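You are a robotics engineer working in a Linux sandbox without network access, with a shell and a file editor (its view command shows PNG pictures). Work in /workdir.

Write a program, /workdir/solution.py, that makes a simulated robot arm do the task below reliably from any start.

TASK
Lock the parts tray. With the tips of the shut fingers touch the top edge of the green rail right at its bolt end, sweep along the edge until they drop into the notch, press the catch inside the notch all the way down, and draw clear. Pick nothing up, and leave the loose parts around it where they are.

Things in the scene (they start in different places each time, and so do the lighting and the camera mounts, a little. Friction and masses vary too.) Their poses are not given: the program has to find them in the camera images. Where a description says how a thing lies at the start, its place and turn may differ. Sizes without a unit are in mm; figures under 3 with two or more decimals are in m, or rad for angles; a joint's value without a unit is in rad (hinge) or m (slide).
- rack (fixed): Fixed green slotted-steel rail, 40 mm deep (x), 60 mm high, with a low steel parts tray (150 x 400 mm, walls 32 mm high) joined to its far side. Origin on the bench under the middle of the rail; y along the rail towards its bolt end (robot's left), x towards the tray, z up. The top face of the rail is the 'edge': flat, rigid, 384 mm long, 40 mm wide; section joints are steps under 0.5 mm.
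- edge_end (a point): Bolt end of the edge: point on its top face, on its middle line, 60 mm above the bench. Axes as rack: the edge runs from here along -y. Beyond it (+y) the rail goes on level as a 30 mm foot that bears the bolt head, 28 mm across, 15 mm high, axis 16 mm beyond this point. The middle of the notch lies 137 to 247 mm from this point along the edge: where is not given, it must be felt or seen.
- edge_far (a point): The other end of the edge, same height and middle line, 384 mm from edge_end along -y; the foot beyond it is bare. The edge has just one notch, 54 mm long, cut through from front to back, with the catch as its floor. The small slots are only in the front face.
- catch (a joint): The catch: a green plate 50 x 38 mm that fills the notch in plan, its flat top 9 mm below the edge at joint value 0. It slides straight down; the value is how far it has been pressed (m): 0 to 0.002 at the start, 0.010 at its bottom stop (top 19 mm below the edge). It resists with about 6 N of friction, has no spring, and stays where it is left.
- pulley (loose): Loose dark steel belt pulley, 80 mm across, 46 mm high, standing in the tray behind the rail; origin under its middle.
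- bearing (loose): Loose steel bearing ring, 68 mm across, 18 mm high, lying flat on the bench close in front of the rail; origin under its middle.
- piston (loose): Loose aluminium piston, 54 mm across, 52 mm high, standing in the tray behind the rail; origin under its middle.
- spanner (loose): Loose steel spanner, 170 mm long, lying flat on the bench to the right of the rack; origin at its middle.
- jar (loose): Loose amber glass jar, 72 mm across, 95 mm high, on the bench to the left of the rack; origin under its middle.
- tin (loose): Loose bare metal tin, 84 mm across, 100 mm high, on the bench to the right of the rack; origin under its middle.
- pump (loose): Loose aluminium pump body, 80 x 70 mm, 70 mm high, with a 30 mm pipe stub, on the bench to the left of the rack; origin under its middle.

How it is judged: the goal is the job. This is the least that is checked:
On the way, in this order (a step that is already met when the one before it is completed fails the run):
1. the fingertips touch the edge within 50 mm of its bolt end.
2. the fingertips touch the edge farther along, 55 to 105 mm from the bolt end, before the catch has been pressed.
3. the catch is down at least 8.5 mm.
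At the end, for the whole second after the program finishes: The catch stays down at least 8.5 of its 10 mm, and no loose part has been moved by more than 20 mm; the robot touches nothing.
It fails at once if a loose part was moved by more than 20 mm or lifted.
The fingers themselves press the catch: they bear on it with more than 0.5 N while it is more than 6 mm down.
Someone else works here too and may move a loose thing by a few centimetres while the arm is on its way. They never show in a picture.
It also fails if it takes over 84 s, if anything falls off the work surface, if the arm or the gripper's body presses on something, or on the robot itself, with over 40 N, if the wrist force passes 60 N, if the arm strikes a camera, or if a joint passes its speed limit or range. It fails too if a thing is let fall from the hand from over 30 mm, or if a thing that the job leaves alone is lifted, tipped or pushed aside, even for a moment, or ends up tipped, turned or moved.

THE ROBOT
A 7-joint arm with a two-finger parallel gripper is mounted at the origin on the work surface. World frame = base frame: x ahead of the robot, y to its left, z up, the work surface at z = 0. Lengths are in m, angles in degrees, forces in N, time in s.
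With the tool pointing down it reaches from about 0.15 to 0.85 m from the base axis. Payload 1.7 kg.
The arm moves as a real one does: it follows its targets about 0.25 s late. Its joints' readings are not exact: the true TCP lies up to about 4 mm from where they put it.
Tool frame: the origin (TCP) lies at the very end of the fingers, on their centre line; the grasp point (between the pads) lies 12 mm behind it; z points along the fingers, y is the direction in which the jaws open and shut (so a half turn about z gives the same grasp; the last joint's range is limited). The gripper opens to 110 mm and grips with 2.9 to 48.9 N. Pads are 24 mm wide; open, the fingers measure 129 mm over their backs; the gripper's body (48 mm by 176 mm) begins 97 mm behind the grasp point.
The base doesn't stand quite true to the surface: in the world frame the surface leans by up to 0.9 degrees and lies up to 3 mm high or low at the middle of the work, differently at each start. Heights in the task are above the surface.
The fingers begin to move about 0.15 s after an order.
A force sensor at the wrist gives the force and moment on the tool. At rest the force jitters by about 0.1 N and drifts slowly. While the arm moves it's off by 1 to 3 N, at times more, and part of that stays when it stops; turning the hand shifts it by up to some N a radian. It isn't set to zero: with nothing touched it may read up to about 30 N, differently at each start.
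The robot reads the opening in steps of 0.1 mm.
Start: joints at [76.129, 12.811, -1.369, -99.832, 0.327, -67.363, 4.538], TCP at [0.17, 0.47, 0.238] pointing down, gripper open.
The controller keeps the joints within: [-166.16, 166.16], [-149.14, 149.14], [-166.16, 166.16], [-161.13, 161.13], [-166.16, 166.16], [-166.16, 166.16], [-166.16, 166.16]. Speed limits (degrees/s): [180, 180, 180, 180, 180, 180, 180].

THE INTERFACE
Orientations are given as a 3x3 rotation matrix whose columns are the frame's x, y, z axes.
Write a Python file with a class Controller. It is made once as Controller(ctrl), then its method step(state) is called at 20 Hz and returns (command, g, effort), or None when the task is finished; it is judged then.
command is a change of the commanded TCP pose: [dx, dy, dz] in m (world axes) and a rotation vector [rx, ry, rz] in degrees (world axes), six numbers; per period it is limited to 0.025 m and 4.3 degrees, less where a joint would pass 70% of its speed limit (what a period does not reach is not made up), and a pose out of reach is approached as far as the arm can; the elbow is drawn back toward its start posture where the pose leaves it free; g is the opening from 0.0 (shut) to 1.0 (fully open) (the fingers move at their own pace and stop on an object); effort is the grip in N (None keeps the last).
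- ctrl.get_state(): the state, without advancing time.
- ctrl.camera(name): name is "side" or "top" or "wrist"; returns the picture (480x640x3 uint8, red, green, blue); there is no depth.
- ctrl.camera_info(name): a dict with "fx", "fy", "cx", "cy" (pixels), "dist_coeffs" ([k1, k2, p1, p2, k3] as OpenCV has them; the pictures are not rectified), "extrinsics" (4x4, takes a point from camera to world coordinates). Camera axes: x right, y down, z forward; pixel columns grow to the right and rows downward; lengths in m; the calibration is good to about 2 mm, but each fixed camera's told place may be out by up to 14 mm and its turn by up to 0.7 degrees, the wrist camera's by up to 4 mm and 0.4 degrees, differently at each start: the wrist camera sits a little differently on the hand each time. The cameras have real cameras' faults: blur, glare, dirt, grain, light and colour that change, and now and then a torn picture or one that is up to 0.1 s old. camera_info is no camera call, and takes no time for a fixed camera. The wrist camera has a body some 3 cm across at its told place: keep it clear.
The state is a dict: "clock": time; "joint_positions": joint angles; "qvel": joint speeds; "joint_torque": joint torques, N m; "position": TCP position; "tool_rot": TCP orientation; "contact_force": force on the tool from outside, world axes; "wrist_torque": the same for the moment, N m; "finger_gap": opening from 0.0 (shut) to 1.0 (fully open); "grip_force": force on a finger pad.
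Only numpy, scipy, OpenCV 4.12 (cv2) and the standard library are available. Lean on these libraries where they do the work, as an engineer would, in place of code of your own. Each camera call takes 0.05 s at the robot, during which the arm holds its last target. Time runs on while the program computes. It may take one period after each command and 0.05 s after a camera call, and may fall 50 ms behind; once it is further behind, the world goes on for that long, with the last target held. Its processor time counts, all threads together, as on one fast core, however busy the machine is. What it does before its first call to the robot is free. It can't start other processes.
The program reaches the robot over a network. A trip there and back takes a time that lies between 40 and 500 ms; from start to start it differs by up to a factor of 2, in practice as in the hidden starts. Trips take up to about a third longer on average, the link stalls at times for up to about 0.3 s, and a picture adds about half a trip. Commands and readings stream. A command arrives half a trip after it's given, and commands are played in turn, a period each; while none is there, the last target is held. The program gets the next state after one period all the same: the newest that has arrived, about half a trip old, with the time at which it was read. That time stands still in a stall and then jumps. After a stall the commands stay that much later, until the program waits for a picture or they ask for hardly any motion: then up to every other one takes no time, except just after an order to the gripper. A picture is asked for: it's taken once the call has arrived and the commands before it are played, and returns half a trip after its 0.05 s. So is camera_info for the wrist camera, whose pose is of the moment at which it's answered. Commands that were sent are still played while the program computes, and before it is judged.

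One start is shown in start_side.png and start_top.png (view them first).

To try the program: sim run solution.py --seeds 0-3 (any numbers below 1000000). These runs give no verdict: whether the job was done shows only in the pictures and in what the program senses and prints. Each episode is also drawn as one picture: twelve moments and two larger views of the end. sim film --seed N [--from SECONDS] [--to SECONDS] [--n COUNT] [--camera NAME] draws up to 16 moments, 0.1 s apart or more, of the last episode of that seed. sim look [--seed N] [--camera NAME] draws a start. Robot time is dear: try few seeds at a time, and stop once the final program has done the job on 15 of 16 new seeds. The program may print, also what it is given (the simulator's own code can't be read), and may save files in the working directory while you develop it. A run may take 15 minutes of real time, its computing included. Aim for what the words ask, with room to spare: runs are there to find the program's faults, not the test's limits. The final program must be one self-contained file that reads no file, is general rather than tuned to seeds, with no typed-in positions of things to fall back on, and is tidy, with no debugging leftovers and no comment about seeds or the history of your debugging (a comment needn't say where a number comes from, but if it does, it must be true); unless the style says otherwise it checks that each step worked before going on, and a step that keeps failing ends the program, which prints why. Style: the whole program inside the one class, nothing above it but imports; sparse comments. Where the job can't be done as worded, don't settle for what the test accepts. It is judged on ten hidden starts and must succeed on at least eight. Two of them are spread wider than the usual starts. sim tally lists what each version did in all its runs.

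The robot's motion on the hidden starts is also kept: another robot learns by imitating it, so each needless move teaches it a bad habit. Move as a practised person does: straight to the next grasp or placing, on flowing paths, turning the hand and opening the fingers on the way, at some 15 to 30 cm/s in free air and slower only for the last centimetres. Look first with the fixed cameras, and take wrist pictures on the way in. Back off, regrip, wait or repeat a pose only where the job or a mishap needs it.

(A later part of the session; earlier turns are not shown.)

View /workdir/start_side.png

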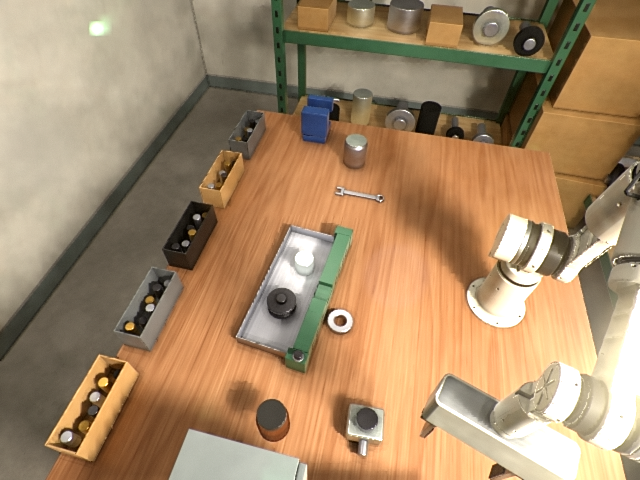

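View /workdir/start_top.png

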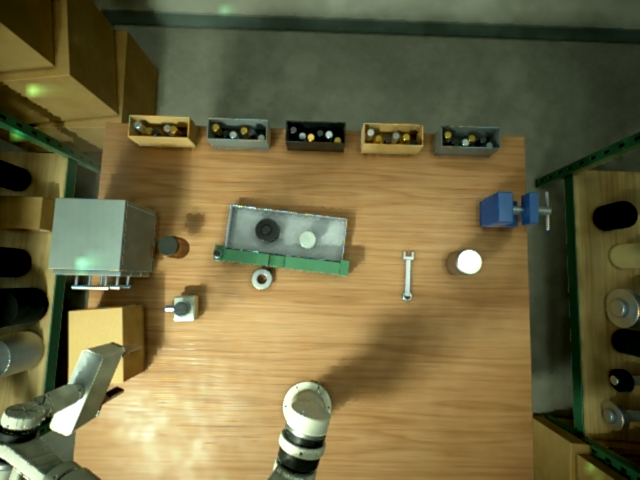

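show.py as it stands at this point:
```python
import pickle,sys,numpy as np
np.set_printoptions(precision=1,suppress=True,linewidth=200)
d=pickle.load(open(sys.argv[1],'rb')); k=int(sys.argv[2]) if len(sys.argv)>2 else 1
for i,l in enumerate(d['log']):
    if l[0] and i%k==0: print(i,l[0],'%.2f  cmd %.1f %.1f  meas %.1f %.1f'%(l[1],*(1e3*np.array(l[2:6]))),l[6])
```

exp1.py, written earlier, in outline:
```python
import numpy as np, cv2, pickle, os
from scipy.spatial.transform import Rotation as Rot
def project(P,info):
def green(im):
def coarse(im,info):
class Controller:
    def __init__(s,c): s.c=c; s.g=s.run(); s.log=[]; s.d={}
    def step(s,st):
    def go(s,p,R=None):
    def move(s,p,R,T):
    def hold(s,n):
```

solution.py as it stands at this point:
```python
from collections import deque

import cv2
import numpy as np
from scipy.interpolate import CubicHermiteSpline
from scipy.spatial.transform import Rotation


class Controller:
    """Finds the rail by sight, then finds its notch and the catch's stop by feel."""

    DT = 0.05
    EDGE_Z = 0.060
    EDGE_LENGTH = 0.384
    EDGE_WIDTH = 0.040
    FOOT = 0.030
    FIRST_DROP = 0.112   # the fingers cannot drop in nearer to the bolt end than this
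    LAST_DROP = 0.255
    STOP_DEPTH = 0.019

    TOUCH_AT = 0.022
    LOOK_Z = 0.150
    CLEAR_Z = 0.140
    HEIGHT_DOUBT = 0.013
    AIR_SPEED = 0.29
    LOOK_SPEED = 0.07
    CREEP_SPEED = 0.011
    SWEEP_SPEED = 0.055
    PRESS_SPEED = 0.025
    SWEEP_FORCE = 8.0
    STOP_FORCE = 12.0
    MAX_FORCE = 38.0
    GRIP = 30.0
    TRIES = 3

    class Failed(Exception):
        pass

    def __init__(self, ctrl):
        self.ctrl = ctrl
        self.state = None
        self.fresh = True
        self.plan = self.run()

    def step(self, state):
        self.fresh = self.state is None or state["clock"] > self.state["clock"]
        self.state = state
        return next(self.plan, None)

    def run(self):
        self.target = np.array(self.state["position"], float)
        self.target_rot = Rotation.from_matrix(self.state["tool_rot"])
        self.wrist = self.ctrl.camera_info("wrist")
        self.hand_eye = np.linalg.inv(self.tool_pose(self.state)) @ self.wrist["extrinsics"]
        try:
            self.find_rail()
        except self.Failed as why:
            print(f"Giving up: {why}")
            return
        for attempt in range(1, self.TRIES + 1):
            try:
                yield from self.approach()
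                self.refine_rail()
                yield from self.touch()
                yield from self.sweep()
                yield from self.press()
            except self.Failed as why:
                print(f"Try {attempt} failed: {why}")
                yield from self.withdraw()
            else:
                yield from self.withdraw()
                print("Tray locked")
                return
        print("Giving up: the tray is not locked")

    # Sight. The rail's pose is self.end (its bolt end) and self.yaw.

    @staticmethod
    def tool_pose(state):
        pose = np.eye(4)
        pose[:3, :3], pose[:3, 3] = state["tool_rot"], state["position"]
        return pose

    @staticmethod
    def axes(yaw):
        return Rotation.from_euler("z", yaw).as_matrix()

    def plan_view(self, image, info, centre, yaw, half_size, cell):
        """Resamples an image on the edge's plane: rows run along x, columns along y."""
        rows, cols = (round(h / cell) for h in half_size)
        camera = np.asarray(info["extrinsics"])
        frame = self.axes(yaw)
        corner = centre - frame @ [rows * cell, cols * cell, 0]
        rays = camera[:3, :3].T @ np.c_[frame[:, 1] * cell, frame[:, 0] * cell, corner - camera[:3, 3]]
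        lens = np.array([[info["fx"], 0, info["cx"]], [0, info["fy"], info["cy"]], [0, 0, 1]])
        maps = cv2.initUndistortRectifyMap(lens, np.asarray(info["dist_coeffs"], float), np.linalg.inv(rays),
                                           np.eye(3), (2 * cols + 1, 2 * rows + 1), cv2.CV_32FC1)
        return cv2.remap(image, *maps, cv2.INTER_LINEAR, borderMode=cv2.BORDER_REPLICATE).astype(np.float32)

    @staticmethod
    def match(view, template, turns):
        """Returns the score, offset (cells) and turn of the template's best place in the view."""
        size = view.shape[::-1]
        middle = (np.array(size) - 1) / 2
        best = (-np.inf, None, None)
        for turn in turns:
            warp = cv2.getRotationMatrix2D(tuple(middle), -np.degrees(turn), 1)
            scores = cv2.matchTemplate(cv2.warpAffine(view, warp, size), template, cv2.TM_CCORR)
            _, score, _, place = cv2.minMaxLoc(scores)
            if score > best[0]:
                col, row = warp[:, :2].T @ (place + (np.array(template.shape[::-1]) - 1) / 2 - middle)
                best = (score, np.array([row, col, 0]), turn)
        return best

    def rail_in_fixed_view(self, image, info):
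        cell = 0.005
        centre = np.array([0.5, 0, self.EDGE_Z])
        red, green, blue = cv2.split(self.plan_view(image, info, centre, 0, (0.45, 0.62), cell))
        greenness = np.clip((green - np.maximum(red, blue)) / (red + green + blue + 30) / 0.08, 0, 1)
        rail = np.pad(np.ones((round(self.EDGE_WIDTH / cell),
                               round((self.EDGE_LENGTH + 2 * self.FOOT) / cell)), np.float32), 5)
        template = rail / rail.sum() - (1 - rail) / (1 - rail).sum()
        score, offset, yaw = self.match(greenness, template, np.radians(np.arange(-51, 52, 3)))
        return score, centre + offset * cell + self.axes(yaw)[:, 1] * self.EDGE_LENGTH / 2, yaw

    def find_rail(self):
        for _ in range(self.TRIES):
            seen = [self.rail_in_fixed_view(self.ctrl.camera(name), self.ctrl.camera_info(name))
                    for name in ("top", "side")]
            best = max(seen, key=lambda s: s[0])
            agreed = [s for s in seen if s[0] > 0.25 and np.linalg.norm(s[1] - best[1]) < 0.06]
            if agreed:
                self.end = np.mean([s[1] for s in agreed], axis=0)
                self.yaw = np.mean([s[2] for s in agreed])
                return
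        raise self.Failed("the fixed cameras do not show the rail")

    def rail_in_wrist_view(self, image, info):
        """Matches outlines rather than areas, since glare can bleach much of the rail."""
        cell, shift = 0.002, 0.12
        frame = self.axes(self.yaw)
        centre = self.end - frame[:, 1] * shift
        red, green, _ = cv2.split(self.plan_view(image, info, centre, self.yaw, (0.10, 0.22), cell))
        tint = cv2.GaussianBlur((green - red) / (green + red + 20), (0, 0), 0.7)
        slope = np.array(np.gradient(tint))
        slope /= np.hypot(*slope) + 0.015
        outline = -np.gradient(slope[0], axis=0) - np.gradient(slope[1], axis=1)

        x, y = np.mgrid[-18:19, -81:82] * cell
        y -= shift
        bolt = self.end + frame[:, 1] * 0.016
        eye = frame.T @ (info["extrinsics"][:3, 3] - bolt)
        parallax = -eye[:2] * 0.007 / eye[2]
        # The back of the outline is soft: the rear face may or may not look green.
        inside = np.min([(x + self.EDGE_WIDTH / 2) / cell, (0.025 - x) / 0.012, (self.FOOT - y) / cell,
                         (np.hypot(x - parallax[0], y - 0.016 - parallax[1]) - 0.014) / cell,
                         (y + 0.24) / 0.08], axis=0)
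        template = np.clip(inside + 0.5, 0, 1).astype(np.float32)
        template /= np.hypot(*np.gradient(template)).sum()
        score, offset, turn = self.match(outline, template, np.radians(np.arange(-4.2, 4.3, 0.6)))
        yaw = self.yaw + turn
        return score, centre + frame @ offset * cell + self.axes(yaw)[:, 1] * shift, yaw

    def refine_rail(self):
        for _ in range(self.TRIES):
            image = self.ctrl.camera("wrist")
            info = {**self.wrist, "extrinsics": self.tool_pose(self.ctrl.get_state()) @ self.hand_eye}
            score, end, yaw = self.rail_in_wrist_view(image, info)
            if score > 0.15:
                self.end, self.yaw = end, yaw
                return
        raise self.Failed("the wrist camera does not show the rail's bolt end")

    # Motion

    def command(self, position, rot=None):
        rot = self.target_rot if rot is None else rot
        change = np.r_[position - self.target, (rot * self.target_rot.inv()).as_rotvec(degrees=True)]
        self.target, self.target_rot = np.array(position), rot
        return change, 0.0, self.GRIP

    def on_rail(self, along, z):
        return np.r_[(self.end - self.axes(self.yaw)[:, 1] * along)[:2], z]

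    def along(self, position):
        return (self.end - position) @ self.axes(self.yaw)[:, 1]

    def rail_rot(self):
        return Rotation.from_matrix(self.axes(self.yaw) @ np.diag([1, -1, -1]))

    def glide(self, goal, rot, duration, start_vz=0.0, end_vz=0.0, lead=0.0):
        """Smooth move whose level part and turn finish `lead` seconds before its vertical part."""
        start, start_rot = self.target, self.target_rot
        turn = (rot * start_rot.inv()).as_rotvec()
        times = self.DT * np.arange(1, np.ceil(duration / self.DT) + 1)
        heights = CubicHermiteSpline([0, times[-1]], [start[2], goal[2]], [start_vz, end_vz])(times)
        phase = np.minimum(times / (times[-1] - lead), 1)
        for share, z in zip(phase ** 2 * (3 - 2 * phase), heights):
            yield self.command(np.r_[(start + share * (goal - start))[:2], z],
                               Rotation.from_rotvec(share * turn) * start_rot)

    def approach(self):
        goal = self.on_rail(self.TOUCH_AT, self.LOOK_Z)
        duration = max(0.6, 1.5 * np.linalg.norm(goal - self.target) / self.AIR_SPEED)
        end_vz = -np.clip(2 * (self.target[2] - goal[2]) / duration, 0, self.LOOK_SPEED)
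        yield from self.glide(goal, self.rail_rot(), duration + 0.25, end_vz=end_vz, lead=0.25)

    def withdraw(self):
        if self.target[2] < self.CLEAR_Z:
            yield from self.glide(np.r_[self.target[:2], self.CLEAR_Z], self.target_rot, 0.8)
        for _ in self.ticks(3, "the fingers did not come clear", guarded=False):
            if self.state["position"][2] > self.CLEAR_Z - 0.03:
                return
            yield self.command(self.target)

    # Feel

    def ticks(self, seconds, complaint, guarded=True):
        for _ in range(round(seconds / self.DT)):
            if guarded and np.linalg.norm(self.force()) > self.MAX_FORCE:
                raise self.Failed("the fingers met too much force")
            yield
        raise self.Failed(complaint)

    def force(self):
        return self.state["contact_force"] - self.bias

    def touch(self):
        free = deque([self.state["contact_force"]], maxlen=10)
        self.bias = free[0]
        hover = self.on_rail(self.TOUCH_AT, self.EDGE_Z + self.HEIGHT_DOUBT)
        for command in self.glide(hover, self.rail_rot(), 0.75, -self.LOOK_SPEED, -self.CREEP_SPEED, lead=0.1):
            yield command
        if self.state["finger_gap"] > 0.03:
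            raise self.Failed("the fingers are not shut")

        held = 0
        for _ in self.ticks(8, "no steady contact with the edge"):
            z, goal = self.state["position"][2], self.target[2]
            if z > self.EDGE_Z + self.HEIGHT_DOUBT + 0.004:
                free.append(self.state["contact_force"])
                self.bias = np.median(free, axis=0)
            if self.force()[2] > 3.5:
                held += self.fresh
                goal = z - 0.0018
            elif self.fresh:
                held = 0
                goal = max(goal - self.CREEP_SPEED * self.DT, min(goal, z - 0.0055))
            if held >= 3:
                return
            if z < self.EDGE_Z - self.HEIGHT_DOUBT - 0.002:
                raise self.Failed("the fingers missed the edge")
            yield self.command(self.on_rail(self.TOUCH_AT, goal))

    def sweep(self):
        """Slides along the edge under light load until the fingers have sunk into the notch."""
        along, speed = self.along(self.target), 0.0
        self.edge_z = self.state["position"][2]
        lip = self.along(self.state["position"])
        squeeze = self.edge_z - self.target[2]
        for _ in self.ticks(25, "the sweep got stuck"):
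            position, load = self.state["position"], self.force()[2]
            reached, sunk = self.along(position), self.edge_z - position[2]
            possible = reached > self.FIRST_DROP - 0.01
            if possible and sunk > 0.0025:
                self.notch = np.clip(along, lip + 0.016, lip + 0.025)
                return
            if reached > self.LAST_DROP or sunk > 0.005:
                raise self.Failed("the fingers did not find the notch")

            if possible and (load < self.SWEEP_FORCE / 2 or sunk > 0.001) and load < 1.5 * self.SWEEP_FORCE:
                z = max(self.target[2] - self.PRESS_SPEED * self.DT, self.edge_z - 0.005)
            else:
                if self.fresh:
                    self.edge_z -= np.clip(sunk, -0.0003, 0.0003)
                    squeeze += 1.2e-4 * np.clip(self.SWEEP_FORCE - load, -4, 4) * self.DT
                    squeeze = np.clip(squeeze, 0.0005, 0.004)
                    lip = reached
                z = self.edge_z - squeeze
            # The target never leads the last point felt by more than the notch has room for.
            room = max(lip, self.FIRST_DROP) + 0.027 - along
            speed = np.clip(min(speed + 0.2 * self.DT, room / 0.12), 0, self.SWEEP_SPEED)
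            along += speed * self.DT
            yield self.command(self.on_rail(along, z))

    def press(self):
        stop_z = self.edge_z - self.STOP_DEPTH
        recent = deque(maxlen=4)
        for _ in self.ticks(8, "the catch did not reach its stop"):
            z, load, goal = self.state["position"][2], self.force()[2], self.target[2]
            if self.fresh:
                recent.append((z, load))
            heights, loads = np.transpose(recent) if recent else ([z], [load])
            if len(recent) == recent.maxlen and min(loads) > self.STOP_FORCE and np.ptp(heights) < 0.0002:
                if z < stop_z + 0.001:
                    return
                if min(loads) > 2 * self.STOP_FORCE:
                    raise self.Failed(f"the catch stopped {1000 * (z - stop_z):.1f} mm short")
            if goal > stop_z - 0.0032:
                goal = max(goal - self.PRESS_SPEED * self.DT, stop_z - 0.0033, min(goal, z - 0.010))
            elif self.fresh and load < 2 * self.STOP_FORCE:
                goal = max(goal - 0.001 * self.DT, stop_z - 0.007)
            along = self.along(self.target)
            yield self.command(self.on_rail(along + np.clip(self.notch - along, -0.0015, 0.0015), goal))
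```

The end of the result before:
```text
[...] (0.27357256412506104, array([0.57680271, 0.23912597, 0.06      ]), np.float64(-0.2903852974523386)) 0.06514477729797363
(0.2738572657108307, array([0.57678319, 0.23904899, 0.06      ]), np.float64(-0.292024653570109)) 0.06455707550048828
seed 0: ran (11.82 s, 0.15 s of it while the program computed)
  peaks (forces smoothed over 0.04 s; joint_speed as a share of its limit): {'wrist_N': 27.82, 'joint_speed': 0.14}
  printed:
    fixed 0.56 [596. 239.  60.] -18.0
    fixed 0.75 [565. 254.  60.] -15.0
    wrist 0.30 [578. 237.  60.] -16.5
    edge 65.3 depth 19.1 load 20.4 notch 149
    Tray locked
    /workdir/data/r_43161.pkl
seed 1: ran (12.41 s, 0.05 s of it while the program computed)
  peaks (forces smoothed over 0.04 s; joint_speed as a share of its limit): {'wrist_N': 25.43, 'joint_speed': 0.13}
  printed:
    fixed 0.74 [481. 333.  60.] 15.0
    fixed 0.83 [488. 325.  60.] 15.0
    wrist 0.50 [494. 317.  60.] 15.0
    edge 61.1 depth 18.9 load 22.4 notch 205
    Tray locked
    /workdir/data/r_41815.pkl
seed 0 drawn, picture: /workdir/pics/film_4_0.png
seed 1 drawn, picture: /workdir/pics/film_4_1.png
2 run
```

```bash
cd /workdir; python3 show.py data/r_43161.pkl; python3 show.py data/r_41815.pkl 2
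```

View /workdir/pics/film_4_1.png

```text
55 touch 3.26  cmd 12.2 146.0  meas 10.5 172.1 [0. 0. 0.]
56 touch 3.49  cmd 12.6 141.1  meas 10.9 158.2 [-0.7  0.6 -0.5]
57 touch 3.53  cmd 13.4 135.5  meas 11.1 156.0 [-0.2  0.3 -1.1]
58 touch 3.59  cmd 14.3 129.4  meas 11.3 153.9 [-0.9  0.3 -0.4]
59 touch 3.63  cmd 15.3 122.9  meas 11.3 152.8 [-1.1 -0.4 -1. ]
60 touch 3.69  cmd 16.4 116.1  meas 11.3 151.0 [-0.6 -0.4  0.3]
61 touch 3.74  cmd 17.6 109.3  meas 11.4 148.5 [-0.8 -0.3  0.2]
62 touch 3.78  cmd 18.7 102.7  meas 11.6 145.6 [-0.4 -0.5  1. ]
63 touch 3.84  cmd 19.7 96.3  meas 12.2 140.5 [-0.1  0.1  0.6]
64 touch 3.88  cmd 20.6 90.3  meas 12.9 136.2 [ 0.2 -0.2  0. ]
65 touch 3.94  cmd 21.4 85.0  meas 13.9 129.6 [-1.1  0.6 -1. ]
66 touch 3.99  cmd 21.8 80.4  meas 14.9 123.8 [-0.8  1.   0.8]
67 touch 4.04  cmd 22.0 76.8  meas 15.9 117.7 [-0.6 -0.1  0.7]
68 touch 4.09  cmd 22.0 74.2  meas 17.0 111.5 [-0.3 -0.4  0.2]
69 touch 4.13  cmd 22.0 73.0  meas 17.8 106.4 [-0.4 -2.3 -0.2]
70 touch 4.19  cmd 22.0 73.0  meas 19.0 99.4 [-0.  -0.5 -0. ]
71 touch 4.23  cmd 22.0 73.0  meas 19.7 94.7 [-0.4 -0.1  0.2]
72 touch 4.29  cmd 22.0 73.0  meas 20.5 88.8 [-0.7  0.6 -0.3]
73 touch 4.34  cmd 22.0 73.0  meas 21.0 84.5 [-0.7  0.  -1. ]
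74 touch 4.39  cmd 22.0 73.0  meas 21.3 81.1 [-0.5  0.6 -0.4]
75 touch 4.43  cmd 22.0 73.0  meas 21.5 79.0 [-0.   0.2 -0.1]
76 touch 4.49  cmd 22.0 72.5  meas 21.6 76.9 [ 0.4  0.3 -0.1]
77 touch 4.53  cmd 22.0 71.9  meas 21.6 76.0 [ 0.5  0.2 -0. ]
78 touch 4.58  cmd 22.0 71.4  meas 21.5 75.3 [ 0.6 -0.1  0.3]
79 touch 4.64  cmd 22.0 70.8  meas 21.6 74.5 [ 0.6 -0.2  0.4]
80 touch 4.68  cmd 22.0 70.3  meas 21.6 74.0 [-0.1 -0.6  0.7]
81 touch 4.74  cmd 22.0 69.7  meas 21.7 73.4 [ 0.2 -0.3  0.5]
82 touch 4.79  cmd 22.0 69.2  meas 21.7 72.8 [ 0.1 -0.3  0.1]
83 touch 4.83  cmd 22.0 68.6  meas 21.7 72.4 [ 0.2 -0.2  0.2]
84 touch 4.89  cmd 22.0 68.1  meas 21.8 72.0 [ 0.4 -0.1  0.2]
85 touch 4.94  cmd 22.0 67.5  meas 21.7 71.6 [0.5 0.1 0.5]
86 touch 4.99  cmd 22.0 67.0  meas 21.7 71.2 [ 0.6 -0.2  0.3]
87 touch 5.04  cmd 22.0 66.4  meas 21.7 70.8 [ 0.1 -0.4  0.1]
88 touch 5.08  cmd 22.0 65.9  meas 21.7 70.4 [ 0.3 -0.2  0.1]
89 touch 5.13  cmd 22.0 65.3  meas 21.7 70.0 [-0.2 -0.3 -0. ]
90 touch 5.19  cmd 22.0 64.8  meas 21.7 69.4 [-0.  -0.7  0.4]
91 touch 5.24  cmd 22.0 64.2  meas 21.7 68.9 [ 0.3 -0.5  0.6]
92 touch 5.29  cmd 22.0 63.7  meas 21.7 68.4 [ 0.3 -0.4  0.4]
93 touch 5.34  cmd 22.0 63.1  meas 21.7 67.9 [ 0.3 -0.1  0.4]
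94 touch 5.39  cmd 22.0 62.6  meas 21.7 67.4 [0.1 0.2 0.2]
95 touch 5.43  cmd 22.0 62.0  meas 21.6 67.1 [ 0.3 -0.1  0.2]
96 touch 5.49  cmd 22.0 64.7  meas 21.6 66.5 [-0.1 -0.4  4. ]
97 touch 5.54  cmd 22.0 64.7  meas 21.6 66.5 [-2.8 -0.8  8.5]
98 sweep 5.59  cmd 22.5 64.7  meas 21.6 66.5 [-3.8 -0.5 12.2]
99 sweep 5.64  cmd 23.5 64.7  meas 21.6 66.5 [-4.5 -0.7 14.8]
100 sweep 5.68  cmd 25.0 64.8  meas 21.6 66.5 [-4.7 -0.9 15.7]
101 sweep 5.73  cmd 27.0 64.8  meas 21.6 66.5 [-4.1 -1.  13.4]
102 sweep 5.79  cmd 29.5 64.8  meas 21.6 66.5 [-3.4 -1.  11.3]
103 sweep 5.83  cmd 32.3 64.8  meas 21.6 66.5 [-3.  -0.4  9.9]
104 sweep 5.88  cmd 35.0 64.9  meas 21.6 66.5 [-2.3  0.1  9.1]
105 sweep 5.94  cmd 37.8 64.9  meas 21.6 66.5 [-1.4  1.6  7.6]
106 sweep 5.99  cmd 40.5 64.8  meas 21.7 66.5 [-0.3  3.7  6.3]
107 sweep 6.04  cmd 43.3 64.8  meas 21.9 66.5 [1.  3.8 5. ]
108 sweep 6.08  cmd 46.0 64.8  meas 23.1 66.5 [1.2 4.3 4.2]
109 sweep 6.14  cmd 48.8 64.8  meas 25.8 66.5 [1.  4.1 5.6]
110 sweep 6.17  cmd 51.5 64.7  meas 27.6 66.5 [1.1 3.9 6.6]
111 sweep 6.23  cmd 54.3 64.7  meas 30.8 66.4 [0.8 3.2 5.6]
112 sweep 6.29  cmd 57.0 64.6  meas 34.0 66.4 [0.8 3.1 5.7]
113 sweep 6.33  cmd 59.8 64.6  meas 36.3 66.4 [0.9 3.4 5.8]
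114 sweep 6.38  cmd 62.5 64.6  meas 39.0 66.3 [1.5 3.7 5.8]
115 sweep 6.43  cmd 65.3 64.5  meas 41.7 66.3 [1.  3.8 5.4]
116 sweep 6.48  cmd 68.0 64.5  meas 44.5 66.3 [0.9 3.7 5.7]
117 sweep 6.54  cmd 70.8 64.4  meas 47.6 66.3 [0.9 3.4 5.7]
118 sweep 6.59  cmd 73.5 64.4  meas 50.4 66.2 [1.2 3.9 5.2]
119 sweep 6.62  cmd 76.3 64.4  meas 52.2 66.2 [1.  4.1 6. ]
120 sweep 6.69  cmd 79.0 64.3  meas 55.8 66.2 [2.7 4.3 6.1]
121 sweep 6.74  cmd 81.8 64.3  meas 58.5 66.2 [1.4 4.1 6.1]
122 sweep 6.79  cmd 84.5 64.2  meas 61.2 66.1 [1.3 3.8 5.8]
123 sweep 6.83  cmd 87.3 64.2  meas 63.0 66.1 [2.2 4.  6. ]
124 sweep 6.89  cmd 90.0 64.2  meas 66.7 66.1 [1.7 4.1 7.2]
125 sweep 6.94  cmd 92.8 64.1  meas 69.4 66.0 [1.6 4.5 6.5]
126 sweep 6.99  cmd 95.5 64.1  meas 72.1 66.0 [1.9 4.3 6.4]
127 sweep 7.04  cmd 98.3 64.1  meas 74.8 66.0 [1.6 4.  6.5]
128 sweep 7.09  cmd 101.0 64.0  meas 77.5 66.0 [1.1 4.9 6.7]
129 sweep 7.14  cmd 103.8 64.0  meas 80.3 65.9 [1.5 4.9 7.4]
130 sweep 7.19  cmd 106.5 64.0  meas 83.0 65.9 [1.8 4.9 7. ]
131 sweep 7.24  cmd 109.3 63.9  meas 85.7 65.9 [2.1 5.  5.7]
132 sweep 7.28  cmd 112.0 63.9  meas 88.0 65.9 [2.  4.5 6.3]
133 sweep 7.34  cmd 114.8 63.8  meas 91.2 65.8 [2.5 4.1 6.6]
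134 sweep 7.39  cmd 117.5 63.8  meas 93.9 65.8 [1.5 4.9 7.6]
135 sweep 7.43  cmd 120.3 63.8  meas 96.2 65.8 [1.7 5.  6.6]
136 sweep 7.49  cmd 123.0 63.8  meas 99.3 65.7 [1.8 5.1 7.4]
137 sweep 7.54  cmd 125.8 63.7  meas 102.1 65.7 [2.1 5.6 6.6]
138 sweep 7.59  cmd 128.5 63.7  meas 104.8 65.7 [1.9 4.9 6.5]
139 sweep 7.63  cmd 131.3 63.7  meas 107.1 65.7 [1.6 4.9 6.6]
140 sweep 7.69  cmd 134.0 63.6  meas 110.3 65.6 [1.5 5.3 7.1]
141 sweep 7.74  cmd 136.5 63.6  meas 113.0 65.6 [1.6 5.3 6.6]
142 sweep 7.79  cmd 138.0 62.3  meas 116.0 65.5 [2.1 3.7 2.9]
143 sweep 7.84  cmd 139.9 63.3  meas 118.8 65.4 [2.8 4.5 7.5]
144 sweep 7.88  cmd 142.4 63.3  meas 120.6 65.4 [2.  5.4 6.7]
145 sweep 7.93  cmd 145.1 63.2  meas 123.9 65.3 [1.7 5.4 6.2]
146 sweep 7.98  cmd 147.5 62.0  meas 127.5 64.9 [-0.5 -0.8  0.3]
147 sweep 8.03  cmd 149.0 60.7  meas 130.9 64.0 [ 0.2 -0.2 -0.6]
148 sweep 8.09  cmd 149.8 60.3  meas 134.9 63.0 [0.1 0.4 0.5]
149 sweep 8.13  cmd 150.3 60.3  meas 136.8 62.9 [ 0.1 -0.3 -0. ]
150 sweep 8.18  cmd 150.5 60.3  meas 139.0 63.0 [0.3 0.3 0.4]
151 sweep 8.24  cmd 150.7 60.3  meas 141.6 63.0 [ 0.3 -0.1  0.9]
152 press 8.29  cmd 149.2 59.0  meas 143.7 62.8 [ 0.8 -0.1  0.3]
153 press 8.34  cmd 148.9 57.8  meas 145.7 62.3 [-0.  -0.6  1.4]
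154 press 8.39  cmd 148.9 56.5  meas 147.4 61.8 [ 0.1 -0.4  0.8]
155 press 8.44  cmd 148.9 55.3  meas 148.7 61.5 [-0.2 -0.4  0.4]
156 press 8.49  cmd 148.9 54.0  meas 149.3 61.2 [ 0.5 -0.2  0.5]
157 press 8.54  cmd 148.9 52.8  meas 149.4 61.0 [ 0.6 -0.   0.3]
158 press 8.59  cmd 148.9 51.5  meas 149.2 60.7 [ 0.4 -0.   0.1]
159 press 8.64  cmd 148.9 50.4  meas 148.8 60.4 [ 0.2 -0.6  0.4]
160 press 8.69  cmd 148.9 49.6  meas 148.5 59.6 [ 0.2 -0.1  0.5]
161 press 8.73  cmd 148.9 48.7  meas 148.4 58.7 [1.  0.1 0.8]
162 press 8.79  cmd 148.9 47.4  meas 148.4 57.1 [ 0.9 -0.   0.3]
163 press 8.83  cmd 148.9 46.2  meas 148.4 56.0 [ 0.2  0.1 -0. ]
164 press 8.89  cmd 148.9 44.9  meas 148.5 54.5 [-0.5  0.   6.1]
165 press 8.94  cmd 148.9 43.7  meas 148.5 53.6 [-1.7 -0.2  6.4]
166 press 8.99  cmd 148.9 43.0  meas 148.5 52.7 [-1.8 -0.4  7.2]
167 press 9.04  cmd 148.9 42.9  meas 148.4 51.7 [-1.9 -0.2  6.9]
168 press 9.09  cmd 148.9 42.9  meas 148.4 50.6 [-2.2 -0.3  6.9]
169 press 9.14  cmd 148.9 42.8  meas 148.4 49.5 [-1.3  0.2  7. ]
170 press 9.18  cmd 148.9 42.8  meas 148.4 48.5 [-1.5 -0.   6.8]
171 press 9.23  cmd 148.9 42.7  meas 148.4 47.4 [-1.6  0.2  6.4]
172 press 9.28  cmd 148.9 42.7  meas 148.4 46.4 [-1.2  0.1  6.6]
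173 press 9.33  cmd 148.9 42.6  meas 148.4 46.2 [-3.6  0.8 18.6]
174 press 9.38  cmd 148.9 42.6  meas 148.4 46.2 [-4.2  0.8 18.6]
175 press 9.44  cmd 148.9 42.5  meas 148.4 46.2 [-5.4  0.5 20.6]
176 up 9.45  cmd 148.9 43.6  meas 148.4 46.2 [-5.3  0.5 20.4]
177 up 9.53  cmd 148.9 46.7  meas 148.4 46.2 [-6.1  0.4 22.4]
178 up 9.59  cmd 148.9 51.5  meas 148.4 46.1 [-6.7  0.4 24.5]
179 up 9.63  cmd 148.9 57.8  meas 148.4 46.1 [-7.1  0.5 25.6]
180 up 9.69  cmd 148.9 65.1  meas 148.4 46.1 [-7.5  0.6 27. ]
181 up 9.73  cmd 148.9 73.4  meas 148.4 46.1 [-8.1  0.4 27.4]
182 up 9.79  cmd 148.9 82.2  meas 148.4 46.1 [-6.6  0.2 20. ]
183 up 9.84  cmd 148.9 91.3  meas 148.4 46.3 [-2.6 -0.3  7.3]
184 up 9.89  cmd 148.9 100.4  meas 148.4 46.8 [ 0.3 -0.2  0.1]
185 up 9.94  cmd 148.9 109.2  meas 149.1 48.7 [-0.   0.4 -0.9]
186 up 9.99  cmd 148.9 117.4  meas 149.6 52.7 [-0.9  1.1 -1.2]
187 up 10.03  cmd 148.9 124.8  meas 149.6 57.4 [ 0.5  1.6 -1.6]
188 up 10.09  cmd 148.9 131.0  meas 149.2 65.6 [1.  0.  0.2]
189 up 10.14  cmd 148.9 135.8  meas 148.9 73.6 [ 0.8  0.9 -1.1]
190 up 10.18  cmd 148.9 138.9  meas 148.7 80.5 [0.1 1.  0.1]
191 up 10.24  cmd 148.9 140.0  meas 148.6 90.3 [-1.3  1.4  1. ]
192 up 10.29  cmd 148.9 140.0  meas 148.6 98.6 [ 0.3 -0.6  0.7]
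193 up 10.34  cmd 148.9 140.0  meas 148.5 106.8 [ 0.1 -0.7 -0.4]
194 up 10.38  cmd 148.9 140.0  meas 148.4 113.1 [ 0.2 -0.1 -0.1]
44 touch 2.49  cmd 8.2 146.0  meas 5.3 171.0 [0. 0. 0.]
46 touch 2.79  cmd 9.9 135.5  meas 7.0 153.9 [-0.7 -0.3  0.2]
48 touch 2.89  cmd 12.6 122.9  meas 7.3 151.6 [-0.9 -0.3  0.6]
50 touch 2.99  cmd 15.8 109.3  meas 7.8 146.8 [-1.1 -0.7  0.2]
52 touch 3.08  cmd 18.8 96.3  meas 9.0 139.2 [-0.9 -0.6 -0.4]
54 touch 3.19  cmd 21.1 85.0  meas 11.5 127.4 [ 0.1 -0.8 -0.9]
56 touch 3.29  cmd 22.0 76.8  meas 14.4 114.9 [ 0.1  0.4 -0.8]
58 touch 3.38  cmd 22.0 73.0  meas 17.1 103.4 [-0.6 -1.7 -0.4]
60 touch 3.49  cmd 22.0 73.0  meas 19.6 91.2 [-0.2  0.  -1.3]
62 touch 3.59  cmd 22.0 73.0  meas 21.0 82.6 [-0.1  0.3 -0.2]
64 touch 3.68  cmd 22.0 72.5  meas 21.5 77.9 [-0.3  0.2  0.2]
66 touch 3.78  cmd 22.0 71.4  meas 21.6 75.6 [-0.   0.7  0.9]
68 touch 3.89  cmd 22.0 70.3  meas 21.6 74.5 [-0.3  0.3  1.2]
70 touch 3.99  cmd 22.0 69.2  meas 21.6 73.6 [-0.6  0.4  1.3]
72 touch 4.09  cmd 22.0 68.1  meas 21.6 72.7 [-0.2  0.7  1. ]
74 touch 4.19  cmd 22.0 67.0  meas 21.7 71.6 [-0.4  0.1  1.2]
76 touch 4.28  cmd 22.0 65.9  meas 21.7 70.5 [-0.2  0.4  1. ]
78 touch 4.38  cmd 22.0 64.8  meas 21.7 69.4 [-0.3  0.6  1.3]
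80 touch 4.49  cmd 22.0 63.7  meas 21.8 68.1 [-0.3  0.4  1.2]
82 touch 4.59  cmd 22.0 62.6  meas 21.8 67.0 [-0.2  0.   1.2]
84 touch 4.69  cmd 22.0 61.5  meas 21.8 65.9 [-0.1 -0.2  1. ]
86 touch 4.79  cmd 22.0 60.4  meas 21.8 64.8 [-0.3  0.3  1.6]
88 touch 4.88  cmd 22.0 59.3  meas 21.8 63.8 [-0.   0.   1.4]
90 touch 4.99  cmd 22.0 58.2  meas 21.8 62.6 [-0.4 -0.3  1.6]
92 touch 5.08  cmd 22.0 60.1  meas 21.8 61.9 [-2.2  0.   9.1]
94 sweep 5.19  cmd 22.5 60.1  meas 21.8 61.8 [-6.7 -1.7 22.4]
96 sweep 5.29  cmd 25.0 60.1  meas 21.8 61.8 [-6.9 -1.8 22.1]
98 sweep 5.39  cmd 29.5 60.2  meas 21.8 61.8 [-5.1 -0.9 18.2]
100 sweep 5.49  cmd 35.0 60.2  meas 21.8 61.8 [-5.   0.5 17. ]
102 sweep 5.59  cmd 40.5 60.3  meas 21.8 61.8 [-6.2  4.7 16.1]
104 sweep 5.69  cmd 46.0 60.3  meas 21.9 61.8 [-8.3 10.1 15.4]
106 sweep 5.79  cmd 51.5 60.4  meas 24.5 61.9 [-4.3  9.  11.3]
108 sweep 5.89  cmd 57.0 60.4  meas 31.0 61.9 [-3.1  8.4 10. ]
110 sweep 5.99  cmd 62.5 60.4  meas 36.9 61.8 [-3.5  7.4 10.2]
112 sweep 6.09  cmd 68.0 60.4  meas 42.5 61.8 [-1.9  8.3 10. ]
114 sweep 6.19  cmd 73.5 60.4  meas 48.2 61.8 [-2.2  8.5  9.7]
116 sweep 6.29  cmd 79.0 60.5  meas 53.8 61.8 [-1.9  7.7  9.5]
118 sweep 6.39  cmd 84.5 60.5  meas 59.3 61.8 [-2.5  8.1  9.8]
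120 sweep 6.49  cmd 90.0 60.5  meas 64.9 61.7 [-1.7  7.1  9.1]
122 sweep 6.59  cmd 95.5 60.5  meas 70.4 61.7 [-2.1  7.6  9.5]
124 sweep 6.69  cmd 101.0 60.5  meas 75.9 61.7 [-2.7  7.  10.6]
126 sweep 6.79  cmd 106.5 60.5  meas 81.5 61.7 [-2.3  7.7  9. ]
128 sweep 6.89  cmd 112.0 60.5  meas 87.0 61.7 [-2.   7.1  9.4]
130 sweep 6.99  cmd 117.5 60.5  meas 92.5 61.7 [-1.8  7.6  9.6]
132 sweep 7.09  cmd 123.0 60.5  meas 98.1 61.6 [-2.2  7.7  9.6]
134 sweep 7.19  cmd 128.5 60.5  meas 103.6 61.6 [-2.5  7.7  9.1]
136 sweep 7.29  cmd 134.0 60.4  meas 109.4 61.6 [-2.1  6.4  9.5]
138 sweep 7.39  cmd 138.5 60.4  meas 114.9 61.5 [-2.3  6.4  9.3]
140 sweep 7.49  cmd 143.7 60.3  meas 120.9 61.4 [-1.6  6.9  9.8]
142 sweep 7.58  cmd 149.0 60.3  meas 125.6 61.4 [-2.2  7.   9.2]
144 sweep 7.69  cmd 154.2 60.3  meas 130.9 61.3 [-2.2  6.7  9.4]
146 sweep 7.79  cmd 159.3 60.3  meas 135.8 61.3 [-2.6  6.9 10.5]
148 sweep 7.89  cmd 164.4 60.3  meas 140.9 61.3 [-2.   7.6  9.4]
150 sweep 7.99  cmd 169.4 60.3  meas 146.1 61.3 [-2.1  7.8 10.8]
152 sweep 8.09  cmd 174.6 60.3  meas 151.3 61.3 [-2.3  7.8  9.9]
154 sweep 8.19  cmd 179.8 60.3  meas 156.4 61.3 [-2.1  8.3  9.2]
156 sweep 8.29  cmd 184.9 60.3  meas 161.5 61.3 [-2.8  7.7 10.4]
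158 sweep 8.39  cmd 190.1 60.3  meas 166.8 61.2 [-1.9  7.1  9.6]
160 sweep 8.49  cmd 195.5 60.3  meas 172.2 61.2 [-1.5  7.4  9. ]
162 sweep 8.59  cmd 200.7 60.3  meas 177.3 61.2 [-2.2  7.6  9. ]
164 sweep 8.69  cmd 204.9 59.0  meas 183.4 61.0 [0.  0.5 0.9]
166 sweep 8.79  cmd 206.3 56.5  meas 190.9 60.5 [0.2 0.2 1. ]
168 sweep 8.89  cmd 206.8 56.1  meas 196.9 60.4 [-0.5 -0.5  0.9]
170 sweep 8.98  cmd 206.9 56.1  meas 201.3 59.9 [-0.3  0.   1.1]
172 press 9.09  cmd 205.5 54.9  meas 204.6 58.4 [-0.1 -0.2  0.9]
174 press 9.18  cmd 205.0 52.4  meas 206.3 57.5 [0.1 0.  1.5]
176 press 9.29  cmd 205.0 49.9  meas 206.9 57.0 [-0.2  0.7  1.5]
178 press 9.39  cmd 205.0 47.4  meas 206.1 55.9 [-0.5  0.3  1.1]
180 press 9.49  cmd 205.0 44.9  meas 205.4 53.9 [-0.2  0.4  0.9]
182 press 9.59  cmd 205.0 42.4  meas 204.9 51.6 [-0.2  0.6  1.7]
184 press 9.69  cmd 205.0 39.9  meas 204.8 49.8 [-1.4  0.1  7.9]
186 press 9.78  cmd 205.0 38.8  meas 204.8 47.8 [-2.3 -0.4  8.1]
188 press 9.89  cmd 205.0 38.7  meas 204.8 45.1 [-2.1 -0.3  7.6]
190 press 9.99  cmd 205.0 38.6  meas 204.8 42.8 [-2.3 -0.1  6.8]
192 press 10.09  cmd 205.0 38.5  meas 204.9 42.2 [-4.7  0.4 20.8]
194 up 10.19  cmd 205.0 39.6  meas 204.9 42.2 [-6.2  0.3 22.4]
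196 up 10.29  cmd 205.0 47.8  meas 204.9 42.2 [-6.9 -0.1 23.9]
198 up 10.39  cmd 205.0 62.0  meas 204.9 42.2 [-7.8 -0.  25.8]
200 up 10.48  cmd 205.0 79.8  meas 204.8 42.3 [-3.5 -0.4  9.2]
202 up 10.59  cmd 205.0 98.7  meas 204.6 45.3 [0.4 0.1 0.1]
204 up 10.69  cmd 205.0 116.4  meas 204.7 56.0 [-0.4 -0.9  0.7]
206 up 10.78  cmd 205.0 130.6  meas 204.8 70.7 [0.2 2.2 0.5]
208 up 10.89  cmd 205.0 138.9  meas 204.9 89.5 [-0.3  0.5  0.9]
210 up 10.99  cmd 205.0 140.0  meas 204.8 106.6 [ 0.3 -0.6  2. ]
```

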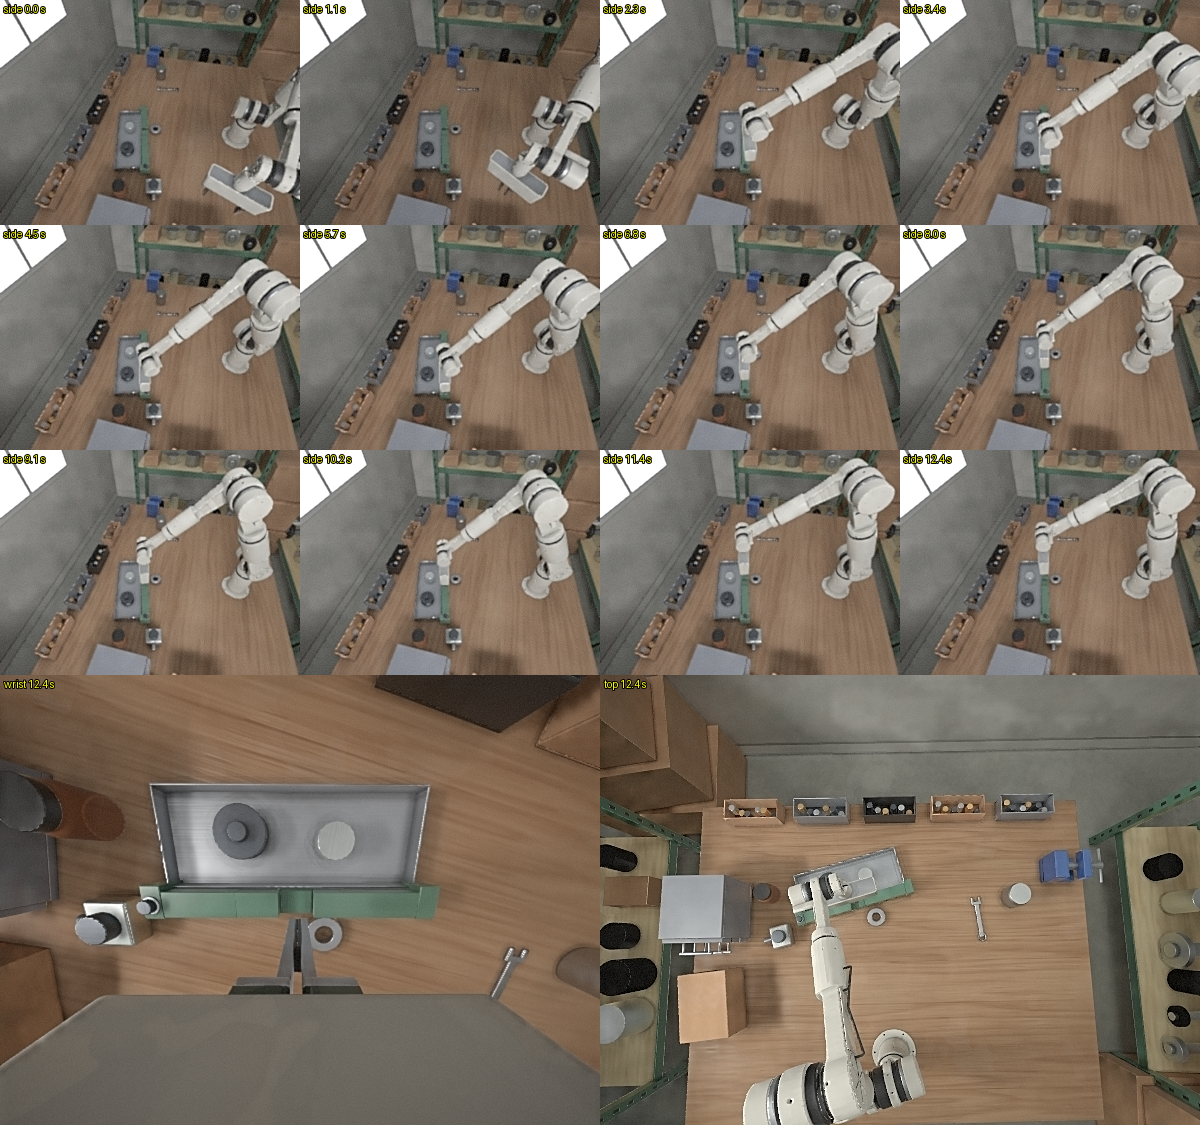

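```bash
cd /workdir; python3 - <<'E'
s=open('solution.py').read()
def rep(a,b):
    global s
    assert s.count(a)==1,a
    s=s.replace(a,b)
rep("CREEP_SPEED = 0.011","CREEP_SPEED = 0.010")
rep("TOUCH_AT = 0.022","TOUCH_AT = 0.021")
rep("    SWEEP_FORCE = 8.0\n","    TOUCH_FORCE = 4.5\n    SWEEP_FORCE = 8.0\n")
rep("STOP_FORCE = 12.0","STOP_FORCE = 11.0")
rep("MAX_FORCE = 38.0","MAX_FORCE = 40.0")
a=s.index("    def touch(self):"); b=s.index("    def sweep(self):")
s=s[:a]+'''    def touch(self):
        """Comes down beside the bolt, zeroing the force sensor on the way, until the edge is felt."""
        free = deque(maxlen=12)
        hover = self.on_rail(self.TOUCH_AT, self.EDGE_Z + self.HEIGHT_DOUBT)
        for command in self.glide(hover, self.rail_rot(), 0.75, -self.LOOK_SPEED, -self.CREEP_SPEED, lead=0.1):
            free.append(self.state["contact_force"])
            yield command
        self.bias = np.median(free, axis=0)
        if self.state["finger_gap"] > 0.03:
            raise self.Failed("the fingers are not shut")

        held = 0
        for _ in self.ticks(8, "no steady contact with the edge"):
            z, goal = self.state["position"][2], self.target[2]
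            if z < self.EDGE_Z - self.HEIGHT_DOUBT - 0.002:
                raise self.Failed("the fingers missed the edge")
            if self.force()[2] > self.TOUCH_FORCE and z < hover[2] + 0.004:
                held += self.fresh
                goal = z - 0.0016
            elif self.fresh:
                held = 0
                free.append(self.state["contact_force"])
                self.bias = np.median(free, axis=0)
                goal = max(goal - self.CREEP_SPEED * self.DT, min(goal, z - 0.0048))
            if held >= 3:
                return
            yield self.command(self.on_rail(self.TOUCH_AT, goal))

'''+s[b:]
a=s.index("    def press(self):")
s=s[:a]+'''    def press(self):
        """Pushes the catch down until it stands still under load at the depth of its stop."""
        stop_z = self.edge_z - self.STOP_DEPTH
        aim_z = stop_z - 0.0022
        recent = deque([(self.edge_z, 0.0)], maxlen=4)
        for _ in self.ticks(8, "the catch did not reach its stop"):
            z, load, goal = self.state["position"][2], self.force()[2], self.target[2]
            if self.fresh:
                recent.append((z, load))
            heights, loads = np.transpose(recent)
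            if min(loads) > self.STOP_FORCE and np.ptp(heights) < 0.0002:
                if z < stop_z + 0.001:
                    return
                if min(loads) > 2 * self.STOP_FORCE:
                    raise self.Failed(f"the catch stopped {1000 * (z - stop_z):.1f} mm short")
            if goal > aim_z:
                goal = max(goal - self.PRESS_SPEED * self.DT, aim_z, min(goal, z - 0.010))
            elif self.fresh and z < stop_z + 0.003:
                goal = max(goal - 0.001 * self.DT, aim_z - 0.004)
            along = self.along(self.target)
            yield self.command(self.on_rail(along + np.clip(self.notch - along, -0.0015, 0.0015), goal))
'''
rep("self.notch = np.clip(along, lip + 0.016, lip + 0.025)","self.notch = max(along, lip + 0.016)")
rep("+ 0.027 - along","+ 0.026 - along")
rep("yield from self.glide(np.r_[self.target[:2], self.CLEAR_Z], self.target_rot, 0.8)","yield from self.glide(np.r_[self.state[\"position\"][:2], self.CLEAR_Z], self.target_rot, 0.7)")
open('solution.py','w').write(s)
E
cat > sheet.py <<'E'
import pickle,sys,glob,os,cv2,numpy as np
from exp1 import project
from solution import Controller as C
fs=sorted(glob.glob('data/r_*'),key=os.path.getmtime)[-int(sys.argv[1]):]
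T=[]
for f in fs:
    d=pickle.load(open(f,'rb'))
    L=d['log']; 
    def F(ph,fn): 
        v=[l[6][2] for l in L if l[0]==ph]; return fn(v) if v else np.nan
    sw=[l for l in L if l[0]=='sweep']; mid=[l[6][2] for l in sw if 30<l[4]*1e3 and l[5]>sw[0][5]-.006][:-14]
    lip=max([l[4] for l in sw if l[6][2]>4]); pr=[l for l in L if l[0]=='press']
    print(f,'touch %.0f  sweep %.1f..%.1f  lip %.0f press at +%.0f, lateral max %.1f stop %.0f maxgap %.2f'%(F('sweep',max),min(mid),max(mid),lip*1e3,(pr[-1][4]-lip)*1e3,max(np.hypot(*l[6][:2]) for l in pr),F('up',max),np.diff([l[1] for l in L if l[0]][1:]).max()))
    for k,im,info,_,(sc,end,yaw) in d['views']:
        if k!='wrist': continue
        im=cv2.resize(im,None,fx=1.5,fy=1.5); A=C.axes(yaw)
        P=[[x,y,0] for x in(-.02,.02) for y in np.arange(.03,-.3,-.01)]+[[x,y,0] for y in(0,.03) for x in np.arange(-.02,.02,.005)]
        for u,v in zip(*project(end+np.array(P)@A.T,info)): cv2.circle(im,(int(round(u*1.5+.25)),int(round(v*1.5+.25))),1,(255,0,0),-1)
        im=im[230:500,280:].copy(); cv2.putText(im,f[5:]+' %.2f'%sc,(5,20),0,.6,(0,0,255),2); T.append(im)
while len(T)%2: T.append(T[0]*0)
cv2.imwrite('v.png',np.vstack([np.hstack(T[i:i+2]) for i in range(0,len(T),2)])[...,::-1])
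E
cat solution.py devtail.py > dev.py; sim run dev.py --seeds 2-7; python3 sheet.py 8
```

View /workdir/v.png

```text
seed 2: ran (13.22 s)
  peaks (forces smoothed over 0.04 s; joint_speed as a share of its limit): {'wrist_N': 27.23, 'joint_speed': 0.15}
  printed:
    fixed 0.81 [546. 161.  60.] -15.0
    fixed 0.66 [545. 176.  60.] -15.0
    wrist 0.35 [529. 154.  60.] -15.0
    edge 60.9 depth 19.1 load 20.6 notch 170
    Tray locked
    /workdir/data/r_41803.pkl
seed 3: ran (14.3 s)
  peaks (forces smoothed over 0.04 s; joint_speed as a share of its limit): {'wrist_N': 24.08, 'joint_speed': 0.17}
  printed:
    fixed 0.71 [585.  42.  60.] 3.0
    fixed 0.85 [590.  52.  60.] 3.0
    wrist 0.55 [589.  51.  60.] 3.0
    edge 59.7 depth 18.9 load 14.2 notch 203
    Tray locked
    /workdir/data/r_41614.pkl
seed 4: ran (13.97 s)
  peaks (forces smoothed over 0.04 s; joint_speed as a share of its limit): {'wrist_N': 20.99, 'joint_speed': 0.13}
  printed:
    fixed 0.85 [553. 304.  60.] -15.0
    fixed 0.79 [552. 299.  60.] -15.0
    wrist 0.53 [561. 295.  60.] -15.0
    edge 64.1 depth 18.7 load 18.6 notch 209
    Tray locked
    /workdir/data/r_41793.pkl
seed 5: ran (14.06 s)
  peaks (forces smoothed over 0.04 s; joint_speed as a share of its limit): {'wrist_N': 21.17, 'joint_speed': 0.14}
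  printed:
    fixed 0.49 [590. 236.  60.] -9.0
    fixed 0.57 [589. 256.  60.] -9.0
    wrist 0.57 [597. 235.  60.] -8.4
    edge 61.6 depth 19.1 load 15.5 notch 208
    Tray locked
    /workdir/data/r_41926.pkl
seed 6: ran (12.99 s)
  peaks (forces smoothed over 0.04 s; joint_speed as a share of its limit): {'wrist_N': 18.45, 'joint_speed': 0.14}
  printed:
    fixed 0.76 [626. 256.  60.] -3.0
    fixed 0.64 [627. 271.  60.] -3.0
    wrist 0.48 [639. 256.  60.] -5.4
    edge 63.4 depth 18.8 load 14.8 notch 181
    Tray locked
    /workdir/data/r_45528.pkl
seed 7: ran (12.47 s)
  peaks (forces smoothed over 0.04 s; joint_speed as a share of its limit): {'wrist_N': 19.26, 'joint_speed': 0.15}
  printed:
    fixed 0.79 [638. 152.  60.] -9.0
    fixed 0.69 [640. 167.  60.] -9.0
    wrist 0.49 [640. 151.  60.] -10.2
    edge 64.1 depth 19.1 load 13.6 notch 156
    Tray locked
    /workdir/data/r_39163.pkl
seed 2 drawn, picture: /workdir/pics/film_10_2.png
seed 3 drawn, picture: /workdir/pics/film_10_3.png
seed 4 drawn, picture: /workdir/pics/film_10_4.png
seed 5 drawn, picture: /workdir/pics/film_10_5.png
seed 6 drawn, picture: /workdir/pics/film_10_6.png
seed 7 drawn, picture: /workdir/pics/film_10_7.png
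6 run
data/r_43161.pkl touch 16  sweep 5.2..7.6  lip 124 press at +24, lateral max 5.4 stop 27 maxgap 0.08
data/r_41815.pkl touch 25  sweep 8.4..10.8  lip 180 press at +25, lateral max 5.5 stop 26 maxgap 0.06
data/r_41803.pkl touch 26  sweep 5.9..9.0  lip 144 press at +26, lateral max 4.7 stop 26 maxgap 0.17
data/r_41614.pkl touch 22  sweep 3.3..16.8  lip 177 press at +26, lateral max 3.9 stop 17 maxgap 0.12
data/r_41793.pkl touch 19  sweep 4.4..8.6  lip 183 press at +26, lateral max 4.1 stop 20 maxgap 0.25
data/r_41926.pkl touch 21  sweep 5.3..9.4  lip 182 press at +26, lateral max 4.4 stop 18 maxgap 0.17
data/r_45528.pkl touch 16  sweep 4.6..7.1  lip 156 press at +26, lateral max 4.7 stop 18 maxgap 0.17
data/r_39163.pkl touch 14  sweep 4.9..6.9  lip 131 press at +25, lateral max 4.4 stop 18 maxgap 0.08
```

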